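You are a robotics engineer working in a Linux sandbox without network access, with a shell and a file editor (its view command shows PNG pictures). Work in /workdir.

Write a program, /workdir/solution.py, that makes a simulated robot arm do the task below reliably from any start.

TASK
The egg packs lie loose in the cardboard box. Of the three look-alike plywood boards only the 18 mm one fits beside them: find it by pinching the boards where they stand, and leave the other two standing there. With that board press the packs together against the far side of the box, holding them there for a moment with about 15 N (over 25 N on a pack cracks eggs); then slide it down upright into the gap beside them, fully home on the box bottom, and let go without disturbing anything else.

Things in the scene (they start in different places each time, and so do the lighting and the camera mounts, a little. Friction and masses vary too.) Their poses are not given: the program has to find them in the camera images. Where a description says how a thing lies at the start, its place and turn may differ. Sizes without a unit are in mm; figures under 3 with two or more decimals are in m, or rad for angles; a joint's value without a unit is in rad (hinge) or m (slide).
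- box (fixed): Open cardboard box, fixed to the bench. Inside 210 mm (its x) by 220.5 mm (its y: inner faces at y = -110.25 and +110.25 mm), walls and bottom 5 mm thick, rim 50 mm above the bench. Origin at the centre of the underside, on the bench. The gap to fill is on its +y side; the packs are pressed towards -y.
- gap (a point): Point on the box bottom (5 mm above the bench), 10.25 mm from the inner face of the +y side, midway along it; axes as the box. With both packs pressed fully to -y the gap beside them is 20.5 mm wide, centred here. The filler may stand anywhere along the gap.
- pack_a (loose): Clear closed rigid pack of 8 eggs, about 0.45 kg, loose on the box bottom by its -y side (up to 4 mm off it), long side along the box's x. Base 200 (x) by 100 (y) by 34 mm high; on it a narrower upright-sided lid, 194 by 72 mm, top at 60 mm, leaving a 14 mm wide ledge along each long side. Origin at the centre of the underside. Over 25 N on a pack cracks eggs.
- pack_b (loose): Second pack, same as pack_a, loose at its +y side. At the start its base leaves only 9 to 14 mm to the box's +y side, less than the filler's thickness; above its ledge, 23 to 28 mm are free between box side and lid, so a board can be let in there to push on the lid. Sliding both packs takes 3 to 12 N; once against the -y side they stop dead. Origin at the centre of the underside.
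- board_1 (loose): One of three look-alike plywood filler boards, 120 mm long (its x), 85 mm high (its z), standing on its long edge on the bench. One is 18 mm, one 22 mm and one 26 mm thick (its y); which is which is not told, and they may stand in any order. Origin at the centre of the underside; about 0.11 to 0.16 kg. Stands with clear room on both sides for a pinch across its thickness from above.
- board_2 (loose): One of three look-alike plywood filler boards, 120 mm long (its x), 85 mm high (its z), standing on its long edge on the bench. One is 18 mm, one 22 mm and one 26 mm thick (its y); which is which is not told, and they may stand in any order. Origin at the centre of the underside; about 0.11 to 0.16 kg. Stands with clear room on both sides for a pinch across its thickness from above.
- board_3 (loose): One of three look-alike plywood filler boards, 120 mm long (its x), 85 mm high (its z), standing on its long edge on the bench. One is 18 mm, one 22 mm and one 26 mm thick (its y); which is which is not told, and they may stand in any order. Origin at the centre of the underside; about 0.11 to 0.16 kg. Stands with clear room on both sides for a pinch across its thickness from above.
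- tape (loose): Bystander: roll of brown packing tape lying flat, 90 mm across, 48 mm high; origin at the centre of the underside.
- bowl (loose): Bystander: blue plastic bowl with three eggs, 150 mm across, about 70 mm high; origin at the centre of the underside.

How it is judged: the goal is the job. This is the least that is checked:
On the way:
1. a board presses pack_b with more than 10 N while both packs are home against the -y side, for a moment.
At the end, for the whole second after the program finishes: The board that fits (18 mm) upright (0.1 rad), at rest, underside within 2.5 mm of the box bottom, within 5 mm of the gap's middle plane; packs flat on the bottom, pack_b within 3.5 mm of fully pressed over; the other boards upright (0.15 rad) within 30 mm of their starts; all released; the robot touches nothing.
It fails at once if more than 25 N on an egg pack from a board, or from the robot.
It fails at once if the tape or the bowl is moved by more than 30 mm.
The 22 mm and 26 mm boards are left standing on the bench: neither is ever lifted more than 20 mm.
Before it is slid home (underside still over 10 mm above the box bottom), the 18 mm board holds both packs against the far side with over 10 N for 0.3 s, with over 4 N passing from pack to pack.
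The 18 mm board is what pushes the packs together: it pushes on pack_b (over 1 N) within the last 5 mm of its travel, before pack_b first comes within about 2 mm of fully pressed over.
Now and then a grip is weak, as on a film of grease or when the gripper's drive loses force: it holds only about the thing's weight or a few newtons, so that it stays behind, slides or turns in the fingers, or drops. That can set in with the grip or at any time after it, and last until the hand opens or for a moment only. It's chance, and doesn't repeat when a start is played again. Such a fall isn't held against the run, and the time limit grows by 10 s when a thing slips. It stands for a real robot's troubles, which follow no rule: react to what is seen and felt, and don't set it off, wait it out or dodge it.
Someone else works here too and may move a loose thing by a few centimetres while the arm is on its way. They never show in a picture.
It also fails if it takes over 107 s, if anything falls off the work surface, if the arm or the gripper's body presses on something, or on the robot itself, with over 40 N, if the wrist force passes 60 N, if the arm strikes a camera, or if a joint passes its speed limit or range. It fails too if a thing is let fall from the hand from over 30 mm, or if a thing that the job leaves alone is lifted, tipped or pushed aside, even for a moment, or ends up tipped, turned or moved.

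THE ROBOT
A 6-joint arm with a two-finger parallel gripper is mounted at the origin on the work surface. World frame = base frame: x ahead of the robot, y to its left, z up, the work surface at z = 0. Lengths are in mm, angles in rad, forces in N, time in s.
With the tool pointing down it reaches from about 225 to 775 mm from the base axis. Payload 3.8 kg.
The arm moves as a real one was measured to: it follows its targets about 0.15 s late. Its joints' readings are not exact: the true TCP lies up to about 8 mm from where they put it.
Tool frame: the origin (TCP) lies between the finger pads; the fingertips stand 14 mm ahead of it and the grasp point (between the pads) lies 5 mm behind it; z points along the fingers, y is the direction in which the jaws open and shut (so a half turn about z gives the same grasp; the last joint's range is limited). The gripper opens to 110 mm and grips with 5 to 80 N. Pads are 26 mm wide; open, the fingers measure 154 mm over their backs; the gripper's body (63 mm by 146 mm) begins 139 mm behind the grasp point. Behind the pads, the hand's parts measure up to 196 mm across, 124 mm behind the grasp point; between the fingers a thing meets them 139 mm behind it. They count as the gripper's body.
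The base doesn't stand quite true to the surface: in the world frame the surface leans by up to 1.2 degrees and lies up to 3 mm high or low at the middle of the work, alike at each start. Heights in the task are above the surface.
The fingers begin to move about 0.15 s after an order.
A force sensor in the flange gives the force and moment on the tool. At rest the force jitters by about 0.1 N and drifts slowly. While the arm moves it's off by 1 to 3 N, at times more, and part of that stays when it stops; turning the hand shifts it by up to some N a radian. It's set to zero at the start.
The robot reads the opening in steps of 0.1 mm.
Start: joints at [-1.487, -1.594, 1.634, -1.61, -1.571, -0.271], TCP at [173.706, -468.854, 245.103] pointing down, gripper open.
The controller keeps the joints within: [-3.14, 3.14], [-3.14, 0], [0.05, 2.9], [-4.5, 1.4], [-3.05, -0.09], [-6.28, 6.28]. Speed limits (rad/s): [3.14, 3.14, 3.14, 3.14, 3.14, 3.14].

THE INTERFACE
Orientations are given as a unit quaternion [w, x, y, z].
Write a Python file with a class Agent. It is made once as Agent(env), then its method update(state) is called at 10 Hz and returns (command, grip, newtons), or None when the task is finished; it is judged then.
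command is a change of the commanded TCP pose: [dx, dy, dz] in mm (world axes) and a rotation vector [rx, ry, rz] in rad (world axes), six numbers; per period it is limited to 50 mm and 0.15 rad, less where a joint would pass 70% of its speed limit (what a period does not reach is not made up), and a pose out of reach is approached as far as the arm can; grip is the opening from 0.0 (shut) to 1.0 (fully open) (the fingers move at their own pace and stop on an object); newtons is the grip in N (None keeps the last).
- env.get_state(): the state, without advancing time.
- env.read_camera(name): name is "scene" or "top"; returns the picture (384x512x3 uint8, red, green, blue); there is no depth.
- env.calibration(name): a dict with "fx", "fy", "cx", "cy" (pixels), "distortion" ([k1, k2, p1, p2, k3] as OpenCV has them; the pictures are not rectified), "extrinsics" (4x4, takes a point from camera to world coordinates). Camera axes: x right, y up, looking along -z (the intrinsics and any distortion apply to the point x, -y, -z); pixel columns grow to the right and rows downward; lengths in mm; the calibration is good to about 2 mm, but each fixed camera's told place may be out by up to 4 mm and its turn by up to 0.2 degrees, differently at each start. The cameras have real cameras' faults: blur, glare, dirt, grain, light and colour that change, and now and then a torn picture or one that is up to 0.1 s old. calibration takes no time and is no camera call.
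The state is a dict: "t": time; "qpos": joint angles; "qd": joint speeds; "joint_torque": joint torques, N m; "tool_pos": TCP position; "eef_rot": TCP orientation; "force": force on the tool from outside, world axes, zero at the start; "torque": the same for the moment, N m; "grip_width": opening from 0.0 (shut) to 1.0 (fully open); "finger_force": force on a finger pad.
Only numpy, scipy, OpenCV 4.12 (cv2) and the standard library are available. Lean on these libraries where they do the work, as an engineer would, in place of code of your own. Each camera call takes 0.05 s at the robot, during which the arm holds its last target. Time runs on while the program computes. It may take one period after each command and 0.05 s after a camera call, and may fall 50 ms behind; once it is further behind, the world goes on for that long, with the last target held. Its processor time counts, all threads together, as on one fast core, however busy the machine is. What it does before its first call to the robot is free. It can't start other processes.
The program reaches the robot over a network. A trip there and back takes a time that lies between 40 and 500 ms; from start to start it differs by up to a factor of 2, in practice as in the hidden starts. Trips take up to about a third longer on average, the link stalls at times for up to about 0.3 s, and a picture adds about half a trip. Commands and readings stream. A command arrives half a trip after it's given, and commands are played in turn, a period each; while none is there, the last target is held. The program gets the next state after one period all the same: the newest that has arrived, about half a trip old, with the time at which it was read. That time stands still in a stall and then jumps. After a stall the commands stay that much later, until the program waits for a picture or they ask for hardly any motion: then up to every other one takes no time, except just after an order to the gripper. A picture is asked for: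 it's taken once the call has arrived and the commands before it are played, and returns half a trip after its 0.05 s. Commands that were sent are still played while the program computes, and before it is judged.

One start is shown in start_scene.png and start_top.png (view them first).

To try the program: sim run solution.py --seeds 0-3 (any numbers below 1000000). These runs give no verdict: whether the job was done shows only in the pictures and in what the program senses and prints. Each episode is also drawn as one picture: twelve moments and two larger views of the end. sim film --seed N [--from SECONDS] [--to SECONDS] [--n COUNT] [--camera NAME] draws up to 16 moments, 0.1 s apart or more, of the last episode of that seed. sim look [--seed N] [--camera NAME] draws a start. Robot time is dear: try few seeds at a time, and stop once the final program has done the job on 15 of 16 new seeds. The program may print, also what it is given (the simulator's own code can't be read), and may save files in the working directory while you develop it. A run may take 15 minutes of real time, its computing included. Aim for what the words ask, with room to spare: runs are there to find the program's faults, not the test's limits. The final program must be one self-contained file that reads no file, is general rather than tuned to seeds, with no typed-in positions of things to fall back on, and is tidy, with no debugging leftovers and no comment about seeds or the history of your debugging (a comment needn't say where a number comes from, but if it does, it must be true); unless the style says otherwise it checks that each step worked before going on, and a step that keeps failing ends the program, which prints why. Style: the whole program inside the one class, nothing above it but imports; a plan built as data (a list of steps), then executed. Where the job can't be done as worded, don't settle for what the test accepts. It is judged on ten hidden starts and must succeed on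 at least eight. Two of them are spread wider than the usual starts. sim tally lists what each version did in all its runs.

View /workdir/start_scene.png

View /workdir/start_top.png

```bash
cd /workdir; ls -la; sim --help; sim run --help; sim look --help; sim film --help; nproc; python -V
```

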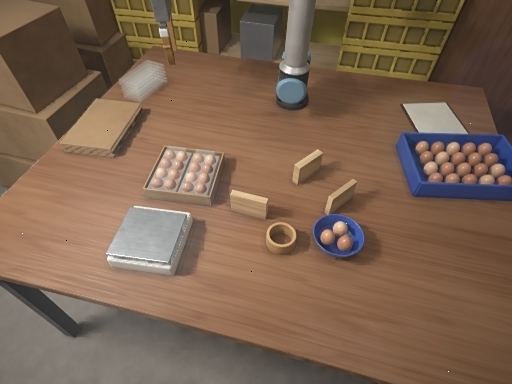

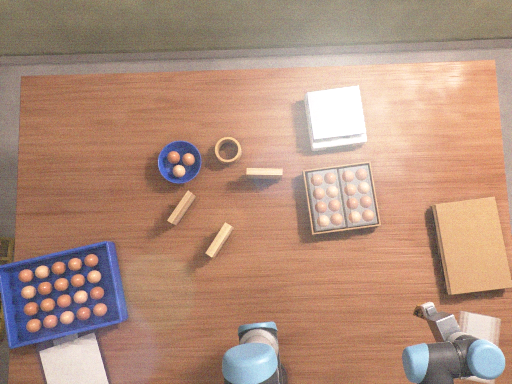

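```text
total 580
drwxr-xr-x  3 agent agent   4096 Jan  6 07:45 .
drwxr-xr-x 23 root  root    4096 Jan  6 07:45 ..
drwxr-xr-x  2 agent agent   4096 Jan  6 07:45 pics
-rw-r--r--  1 agent agent 221136 Jan  1  1970 start_scene.png
-rw-r--r--  1 agent agent 360179 Jan  1  1970 start_top.png
usage: sim [-h] {run,look,film,tally} ...

positional arguments:
  {run,look,film,tally}

options:
  -h, --help            show this help message and exit
usage: sim run [-h] [--seeds SEEDS] [--film] program

positional arguments:
  program

options:
  -h, --help     show this help message and exit
  --seeds SEEDS
  --film
usage: sim look [-h] [--seed SEED] [--camera CAMERA]

options:
  -h, --help       show this help message and exit
  --seed SEED
  --camera CAMERA
usage: sim film [-h] [--seed SEED] [--from START] [--to STOP] [--n N]
                [--camera CAMERA]

options:
  -h, --help       show this help message and exit
  --seed SEED
  --from START
  --to STOP
  --n N
  --camera CAMERA
4
Python 3.13.15
```

```bash
cd /workdir; ls pics; for s in 0 1 2 3; do sim look --seed $s; done; ls pics; cat > probe.py <<'E'
import numpy as np, cv2, time
class Agent:
    def __init__(s, env):
        s.env=env
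        for n in ("scene","top"):
            print(n, env.calibration(n))
        print(env.get_state())
        s.k=0
    def update(s, st):
        s.k+=1
        print(st['t'])
        if s.k==2:
            for n in ("scene","top"):
                im=s.env.read_camera(n); print(s.env.get_state()['t'])
        if s.k>4: return None
        return [0]*6,1.0,20
E
sim run probe.py --seeds 0; sim tally
```

```text
picture: /workdir/pics/look_1.png
picture: /workdir/pics/look_2.png
picture: /workdir/pics/look_3.png
picture: /workdir/pics/look_4.png
look_1.png
look_2.png
look_3.png
look_4.png
seed 0: ran (2.23 s)
  peaks (forces smoothed over 0.04 s; joint_speed as a share of its limit): {'wrist_N': 0.03, 'joint_speed': 0.0}
  printed:
    scene {'fx': 327.84000000000003, 'fy': 327.84000000000003, 'cx': 253.34, 'cy': 196.54000000000002, 'distortion': array([0.05, 0.  , 0.  , 0.  , 0.  ]), 'extrinsics': array([[-2.53628195e-01, -7.32857941e-01,  6.31341411e-01,
             1.31767244e+03],
           [ 9.67298082e-01, -1.93961189e-01,  1.63442580e-01,
             1.63583652e+02],
           [ 2.67553803e-03,  6.52148982e-01,  7.58086107e-01,
             8.81032318e+02],
           [ 0.00000000e+00,  0.00000000e+00,  0.00000000e+00,
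             1.00000000e+00]])}
    top {'fx': 481.12, 'fy': 481.12, 'cx': 261.82, 'cy': 194.22, 'distortion': array([0.0317, 0.    , 0.    , 0.    , 0.    ]), 'extrinsics': array([[-5.88663656e-03,  9.91118038e-01, -1.32854740e-01,
             4.04986285e+02],
           [-9.99968629e-01, -5.13022293e-03,  6.03512835e-03,
            -2.57646015e+01],
           [ 5.29995013e-03,  1.32886099e-01,  9.91117145e-01,
             1.64513791e+03],
           [ 0.00000000e+00,  0.00000000e+00,  0.00000000e+00,
             1.00000000e+00]])}
    {'t': 0.0, 'qpos': array([-1.487304, -1.594308,  1.633812, -1.610292, -1.5708  , -0.27132 ]), 'qd': array([ 0.00140246, -0.00103024, -0.0042141 , -0.00096062, -0.00351146,
           -0.00024688]), 'joint_torque': array([ 2.29595295e-01, -2.38748972e+01, -2.45103668e+01, -2.80815839e+00,
            6.46623613e-03,  1.19007669e-02]), 'tool_pos': array([ 173.70355362, -468.84704306,  245.1001624 ]), 'eef_rot': array([-4.06965610e-06,  5.71220453e-01,  8.20796682e-01,  2.03589942e-06]), 'force': array([0., 0., 0.]), 'torque': array([-3.00795041e-05, -4.23228232e-04,  2.56015159e-04]), 'finger_force': 0.0, 'grip_width': 1.0002081447963802}
    0.0
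    0.0333
    0.2667
    0.4917
    0.5667
    0.6917
    0.7833
seed 0 drawn, picture: /workdir/pics/film_1_0.png
1 run
version 1, probe.py: 1 runs, on seeds 0; peak wrist force 0 N, highest fall 0 mm, largest shift of a thing to be left alone 0 mm
The program as it stands hasn't run.
```

View /workdir/pics/look_1.png

View /workdir/pics/look_2.png

View /workdir/pics/film_1_0.png

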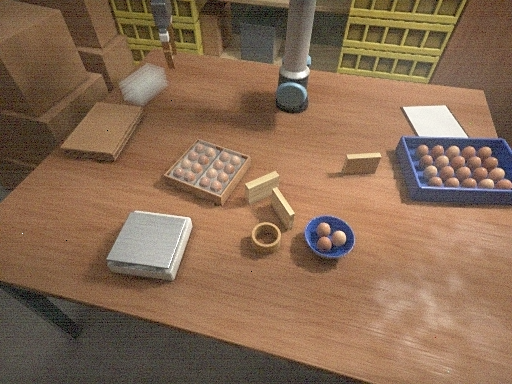

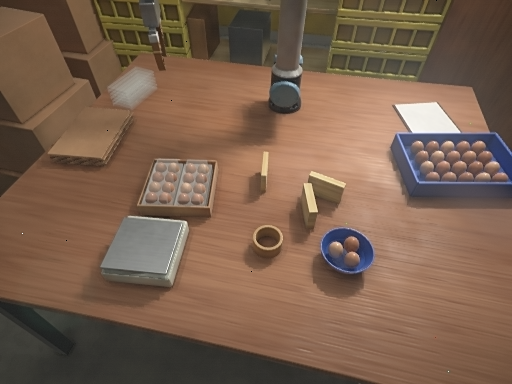

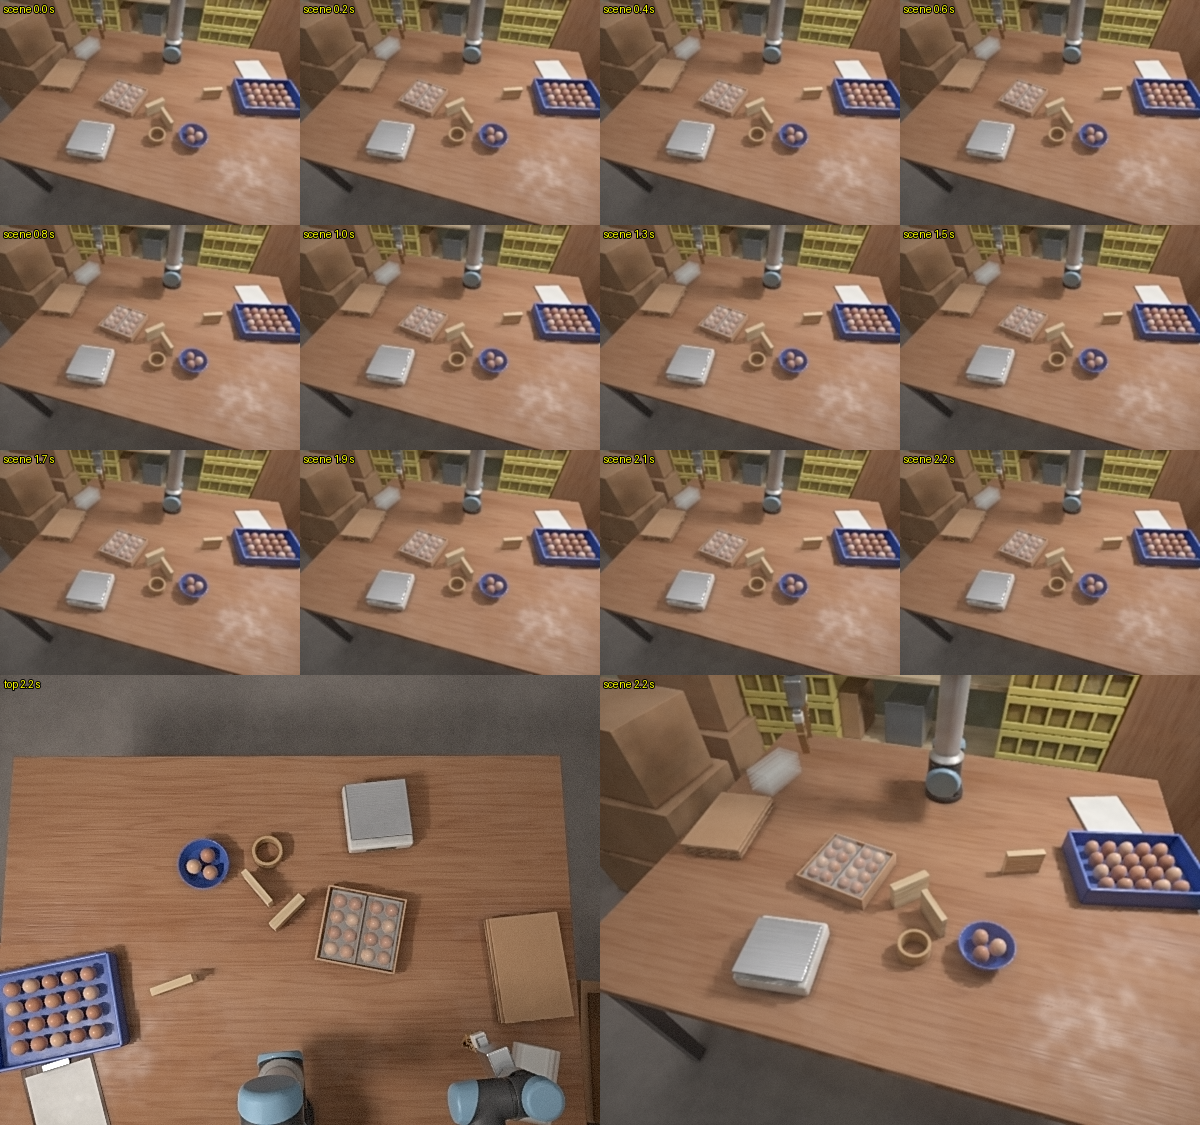

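```bash
cd /workdir; mkdir -p data; cat > probe.py <<'E'
import numpy as np, cv2, time, pickle, os
class Agent:
    def __init__(s, env):
        s.env=env
    def update(s, st):
        d={'cal':{n:s.env.calibration(n) for n in ("scene","top")},'im':{'scene':[],'top':[]}}
        ts=[]
        for k in range(3):
            for n in ("scene","top"):
                d['im'][n].append(s.env.read_camera(n)); ts.append(round(s.env.get_state()['t'],2))
        key=int(abs(d['cal']['top']['extrinsics'][0,3])*1000)
        pickle.dump(d,open(f'/workdir/data/raw_{key}.pkl','wb'))
        print('key',key,ts)
        return None
E
sim run probe.py --seeds 0-19 > probe.log; grep -E "key|ran" probe.log; ls data
```

```text
seed 0: ran (2.64 s)
    key 404986 [0.17, 0.38, 0.58, 0.82, 1.03, 1.28]
seed 1: ran (2.56 s)
    key 390079 [0.15, 0.33, 0.58, 0.79, 1.0, 1.2]
seed 2: ran (3.11 s)
    key 399772 [0.27, 0.55, 0.83, 1.15, 1.43, 1.73]
seed 3: ran (2.53 s)
    key 413042 [0.16, 0.34, 0.57, 0.78, 0.97, 1.18]
seed 4: ran (3.13 s)
    key 390749 [0.23, 0.57, 0.86, 1.15, 1.43, 1.76]
seed 5: ran (3.58 s)
    key 398946 [0.42, 0.78, 1.1, 1.44, 1.8, 2.17]
seed 6: ran (3.26 s)
    key 427002 [0.17, 0.53, 0.82, 1.25, 1.54, 1.88]
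seed 7: ran (2.99 s)
    key 387287 [0.23, 0.47, 0.72, 0.96, 1.24, 1.62]
seed 8: ran (2.73 s)
    key 421005 [0.2, 0.42, 0.69, 0.91, 1.15, 1.37]
seed 9: ran (2.61 s)
    key 398161 [0.17, 0.38, 0.57, 0.82, 1.04, 1.26]
seed 10: ran (2.67 s)
    key 425750 [0.16, 0.38, 0.63, 0.83, 1.09, 1.32]
seed 11: ran (3.2 s)
    key 397147 [0.26, 0.52, 0.84, 1.18, 1.48, 1.82]
seed 12: ran (2.85 s)
    key 409643 [0.17, 0.46, 0.7, 1.01, 1.25, 1.49]
seed 13: ran (3.18 s)
    key 423384 [0.23, 0.5, 0.82, 1.14, 1.47, 1.8]
seed 14: ran (3.41 s)
    key 420469 [0.25, 0.6, 0.97, 1.28, 1.62, 2.02]
seed 15: ran (3.28 s)
    key 395383 [0.23, 0.54, 0.88, 1.21, 1.54, 1.89]
seed 16: ran (3.25 s)
    key 401423 [0.27, 0.58, 0.92, 1.23, 1.53, 1.87]
seed 17: ran (2.84 s)
    key 428145 [0.17, 0.43, 0.7, 1.0, 1.24, 1.47]
seed 18: ran (3.42 s)
    key 409165 [0.29, 0.62, 0.98, 1.33, 1.64, 1.98]
seed 19: ran (2.77 s)
    key 421613 [0.26, 0.48, 0.72, 0.92, 1.17, 1.42]
raw_387287.pkl
raw_390079.pkl
raw_390749.pkl
raw_395383.pkl
raw_397147.pkl
raw_398161.pkl
raw_398946.pkl
raw_399772.pkl
raw_401423.pkl
raw_404986.pkl
raw_409165.pkl
raw_409643.pkl
raw_413042.pkl
raw_420469.pkl
raw_421005.pkl
raw_421613.pkl
raw_423384.pkl
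raw_425750.pkl
raw_427002.pkl
raw_428145.pkl
```

```bash
cd /workdir; grep key probe.log | awk '{print $2}' | nl -v0 | while read i k; do mv data/raw_$k.pkl data/s$i.pkl; done
cat > view.py <<'E'
import pickle,numpy as np,cv2,sys
def proj(c,P):
    E=np.linalg.inv(c['extrinsics']); p=P@E[:3,:3].T+E[:3,3]
    x=p[...,0]/-p[...,2]; y=-p[...,1]/-p[...,2]; r=1+c['distortion'][0]*(x*x+y*y)
    return np.stack([c['fx']*x*r+c['cx'],c['fy']*y*r+c['cy']],-1)
def ortho(c,im,z,x0=150,x1=850,y0=-500,y1=500,s=2):
    X,Y=np.meshgrid(np.arange(x1,x0,-s),np.arange(y1,y0,-s),indexing='ij')
    uv=proj(c,np.stack([X,Y,X*0+z],-1).astype(float)).astype(np.float32)
    return cv2.remap(im,uv[...,0],uv[...,1],cv2.INTER_CUBIC)
if __name__=='__main__':
  for a in range(2):
    T=[]
    for i in range(a*10,a*10+10):
        d=pickle.load(open(f'data/s{i}.pkl','rb'))
        o=ortho(d['cal']['top'],np.median(d['im']['top'],0).astype(np.uint8),60); cv2.putText(o,str(i),(5,20),0,.7,(255,255,0),2);T.append(o)
    T+= [T[0]*0]*2
    cv2.imwrite(f'v{a}.png',np.vstack([np.hstack(T[k*3:k*3+3]) for k in range(4)])[...,::-1])
E
python view.py
```

View /workdir/v0.png

View /workdir/v1.png

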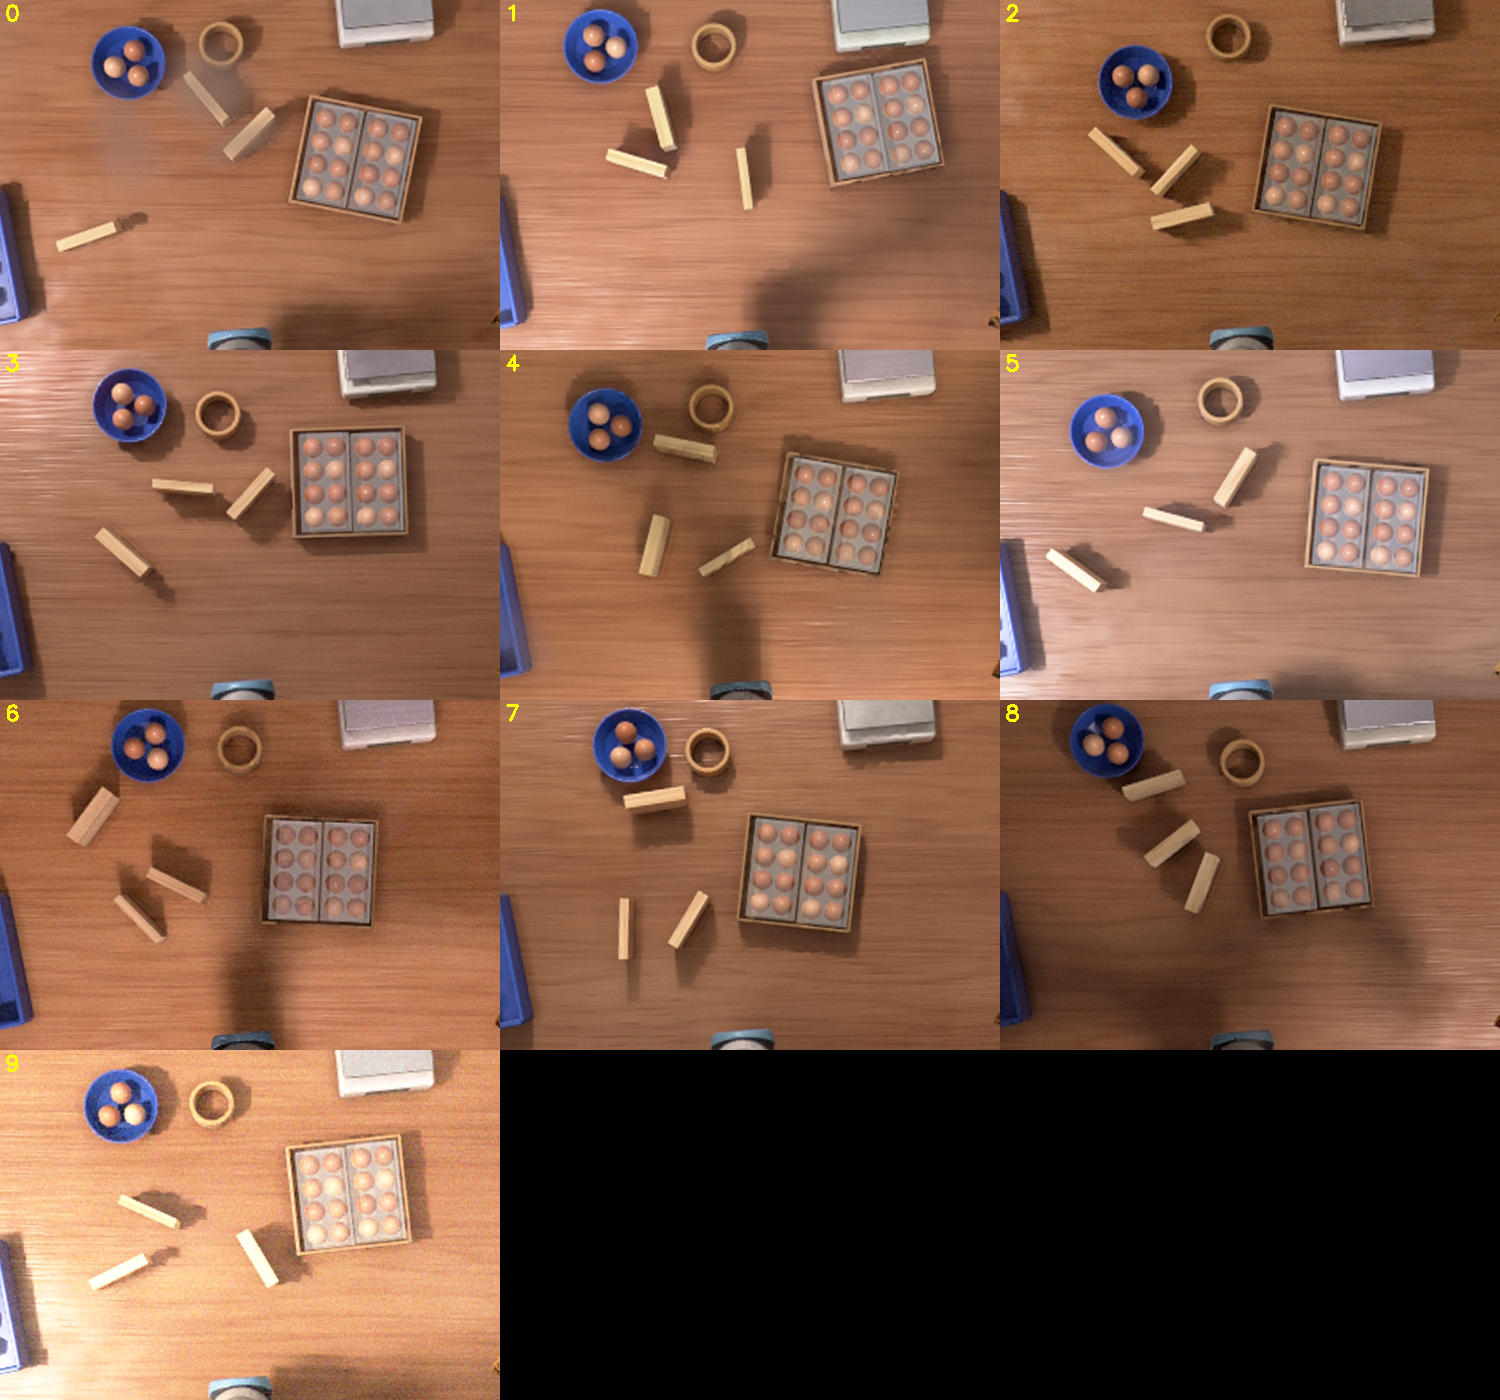

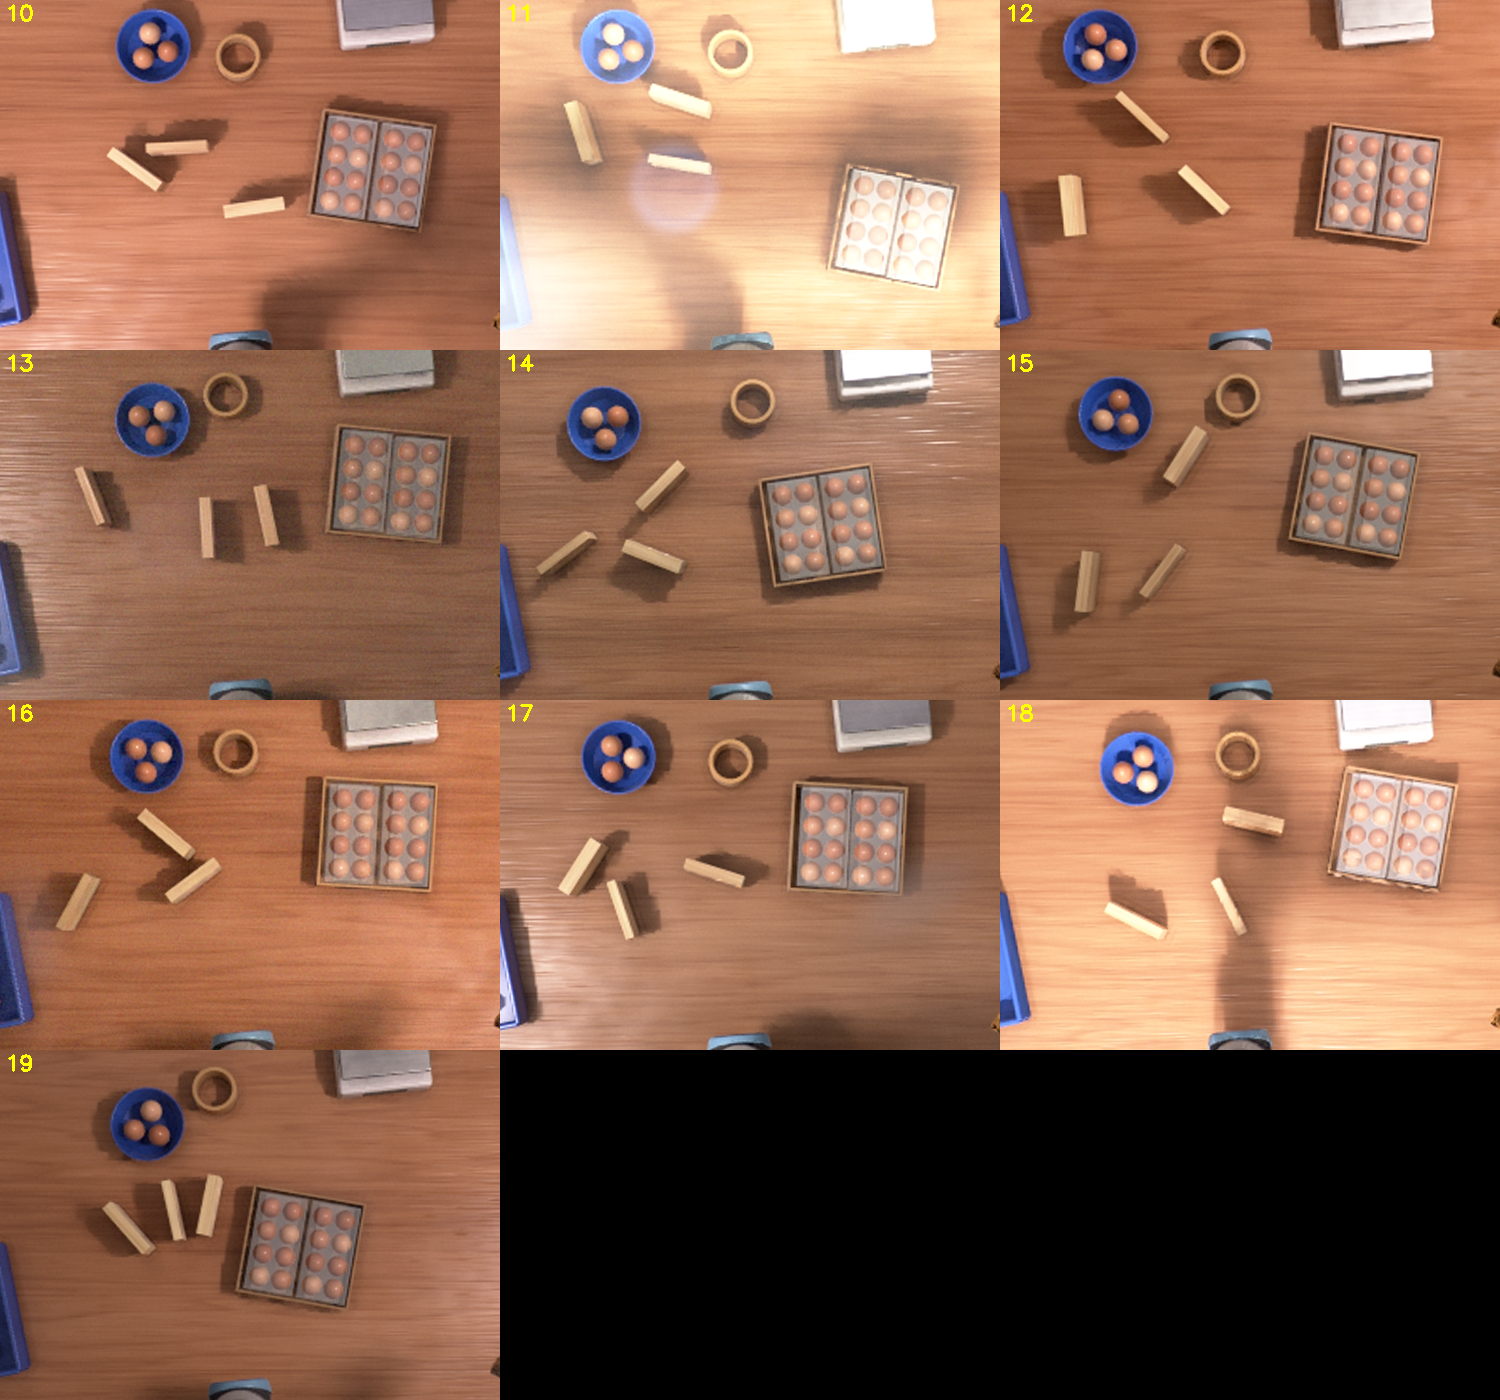

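```bash
cd /workdir; cat > v2.py <<'E'
from view import *
T=[]
for i in (0,6,11,19):
    d=pickle.load(open(f'data/s{i}.pkl','rb'))
    a=np.mean(d['im']['top'],0).astype(np.uint8)[120:280,110:390]
    b=np.mean(d['im']['scene'],0).astype(np.uint8)[115:275,125:405]
    T.append(cv2.resize(np.hstack([a,b]),None,fx=3,fy=3,interpolation=cv2.INTER_CUBIC))
cv2.imwrite('v0.png',np.vstack(T)[...,::-1])
for i in range(20):
    d=pickle.load(open(f'data/s{i}.pkl','rb'))
    print(i,d['cal']['top']['extrinsics'][:3,3].round(),d['cal']['scene']['extrinsics'][:3,3].round(),d['cal']['top']['distortion'],[round(float(np.abs(d['im'][c][k].astype(int)-d['im'][c][(k+1)%3]).mean()),1) for c in d['im'] for k in range(3)])
E
python v2.py
```

View /workdir/v0.png

```text
0 [ 405.  -26. 1645.] [1318.  164.  881.] [0.0317 0.     0.     0.     0.    ] [11.9, 11.2, 8.4, 1.7, 1.8, 1.8]
1 [ 390.  -16. 1668.] [1319.  141.  845.] [0.0317 0.     0.     0.     0.    ] [2.5, 2.2, 0.7, 1.9, 2.1, 1.8]
2 [ 400.    2. 1671.] [1338.  168.  869.] [0.0317 0.     0.     0.     0.    ] [1.3, 1.1, 0.5, 6.0, 5.6, 6.1]
3 [ 413.  -15. 1672.] [1336.  152.  870.] [0.0317 0.     0.     0.     0.    ] [3.1, 2.2, 2.1, 2.3, 2.3, 2.3]
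4 [ 391.  -29. 1672.] [1334.  178.  868.] [0.0317 0.     0.     0.     0.    ] [2.7, 2.7, 4.9, 3.1, 3.2, 5.1]
5 [ 399.   -3. 1659.] [1323.  150.  868.] [0.0317 0.     0.     0.     0.    ] [10.5, 10.5, 10.4, 1.6, 1.6, 1.6]
6 [ 427.  -30. 1660.] [1319.  156.  874.] [0.0317 0.     0.     0.     0.    ] [5.0, 5.0, 5.0, 7.9, 6.3, 8.0]
7 [ 387.  -24. 1651.] [1312.  145.  843.] [0.0317 0.     0.     0.     0.    ] [0.9, 0.4, 1.0, 1.9, 1.8, 2.0]
8 [ 421.   -6. 1662.] [1350.  161.  843.] [0.0317 0.     0.     0.     0.    ] [0.3, 0.3, 0.3, 5.4, 5.5, 8.2]
9 [ 398.  -17. 1671.] [1326.  169.  855.] [0.0317 0.     0.     0.     0.    ] [2.0, 2.0, 2.0, 10.0, 9.6, 9.6]
10 [ 426.  -24. 1678.] [1321.  167.  866.] [0.0317 0.     0.     0.     0.    ] [1.5, 1.5, 1.5, 3.1, 2.6, 2.4]
11 [ 397.  -23. 1678.] [1313.  179.  868.] [0.0317 0.     0.     0.     0.    ] [0.4, 0.3, 0.3, 12.6, 12.7, 22.5]
12 [ 410.   -9. 1661.] [1325.  168.  879.] [0.0317 0.     0.     0.     0.    ] [1.2, 1.1, 0.6, 2.4, 2.4, 2.4]
13 [ 423.  -19. 1673.] [1343.  163.  871.] [0.0317 0.     0.     0.     0.    ] [2.1, 2.1, 2.1, 5.9, 5.9, 5.9]
14 [ 420.  -17. 1664.] [1337.  152.  861.] [0.0317 0.     0.     0.     0.    ] [18.9, 20.7, 11.2, 17.4, 17.1, 18.8]
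15 [ 395.  -11. 1672.] [1320.  138.  855.] [0.0317 0.     0.     0.     0.    ] [2.4, 1.1, 2.4, 2.1, 2.1, 2.0]
16 [ 401.  -38. 1669.] [1341.  158.  856.] [0.0317 0.     0.     0.     0.    ] [1.7, 1.0, 1.4, 5.6, 5.6, 5.7]
17 [ 428.   -4. 1657.] [1330.  146.  867.] [0.0317 0.     0.     0.     0.    ] [2.7, 2.7, 2.7, 5.4, 5.4, 5.6]
18 [ 409.  -32. 1672.] [1330.  166.  849.] [0.0317 0.     0.     0.     0.    ] [1.3, 8.2, 7.7, 2.1, 1.9, 2.1]
19 [ 422.  -24. 1667.] [1347.  155.  858.] [0.0317 0.     0.     0.     0.    ] [2.3, 2.3, 2.2, 1.8, 1.8, 1.8]
```

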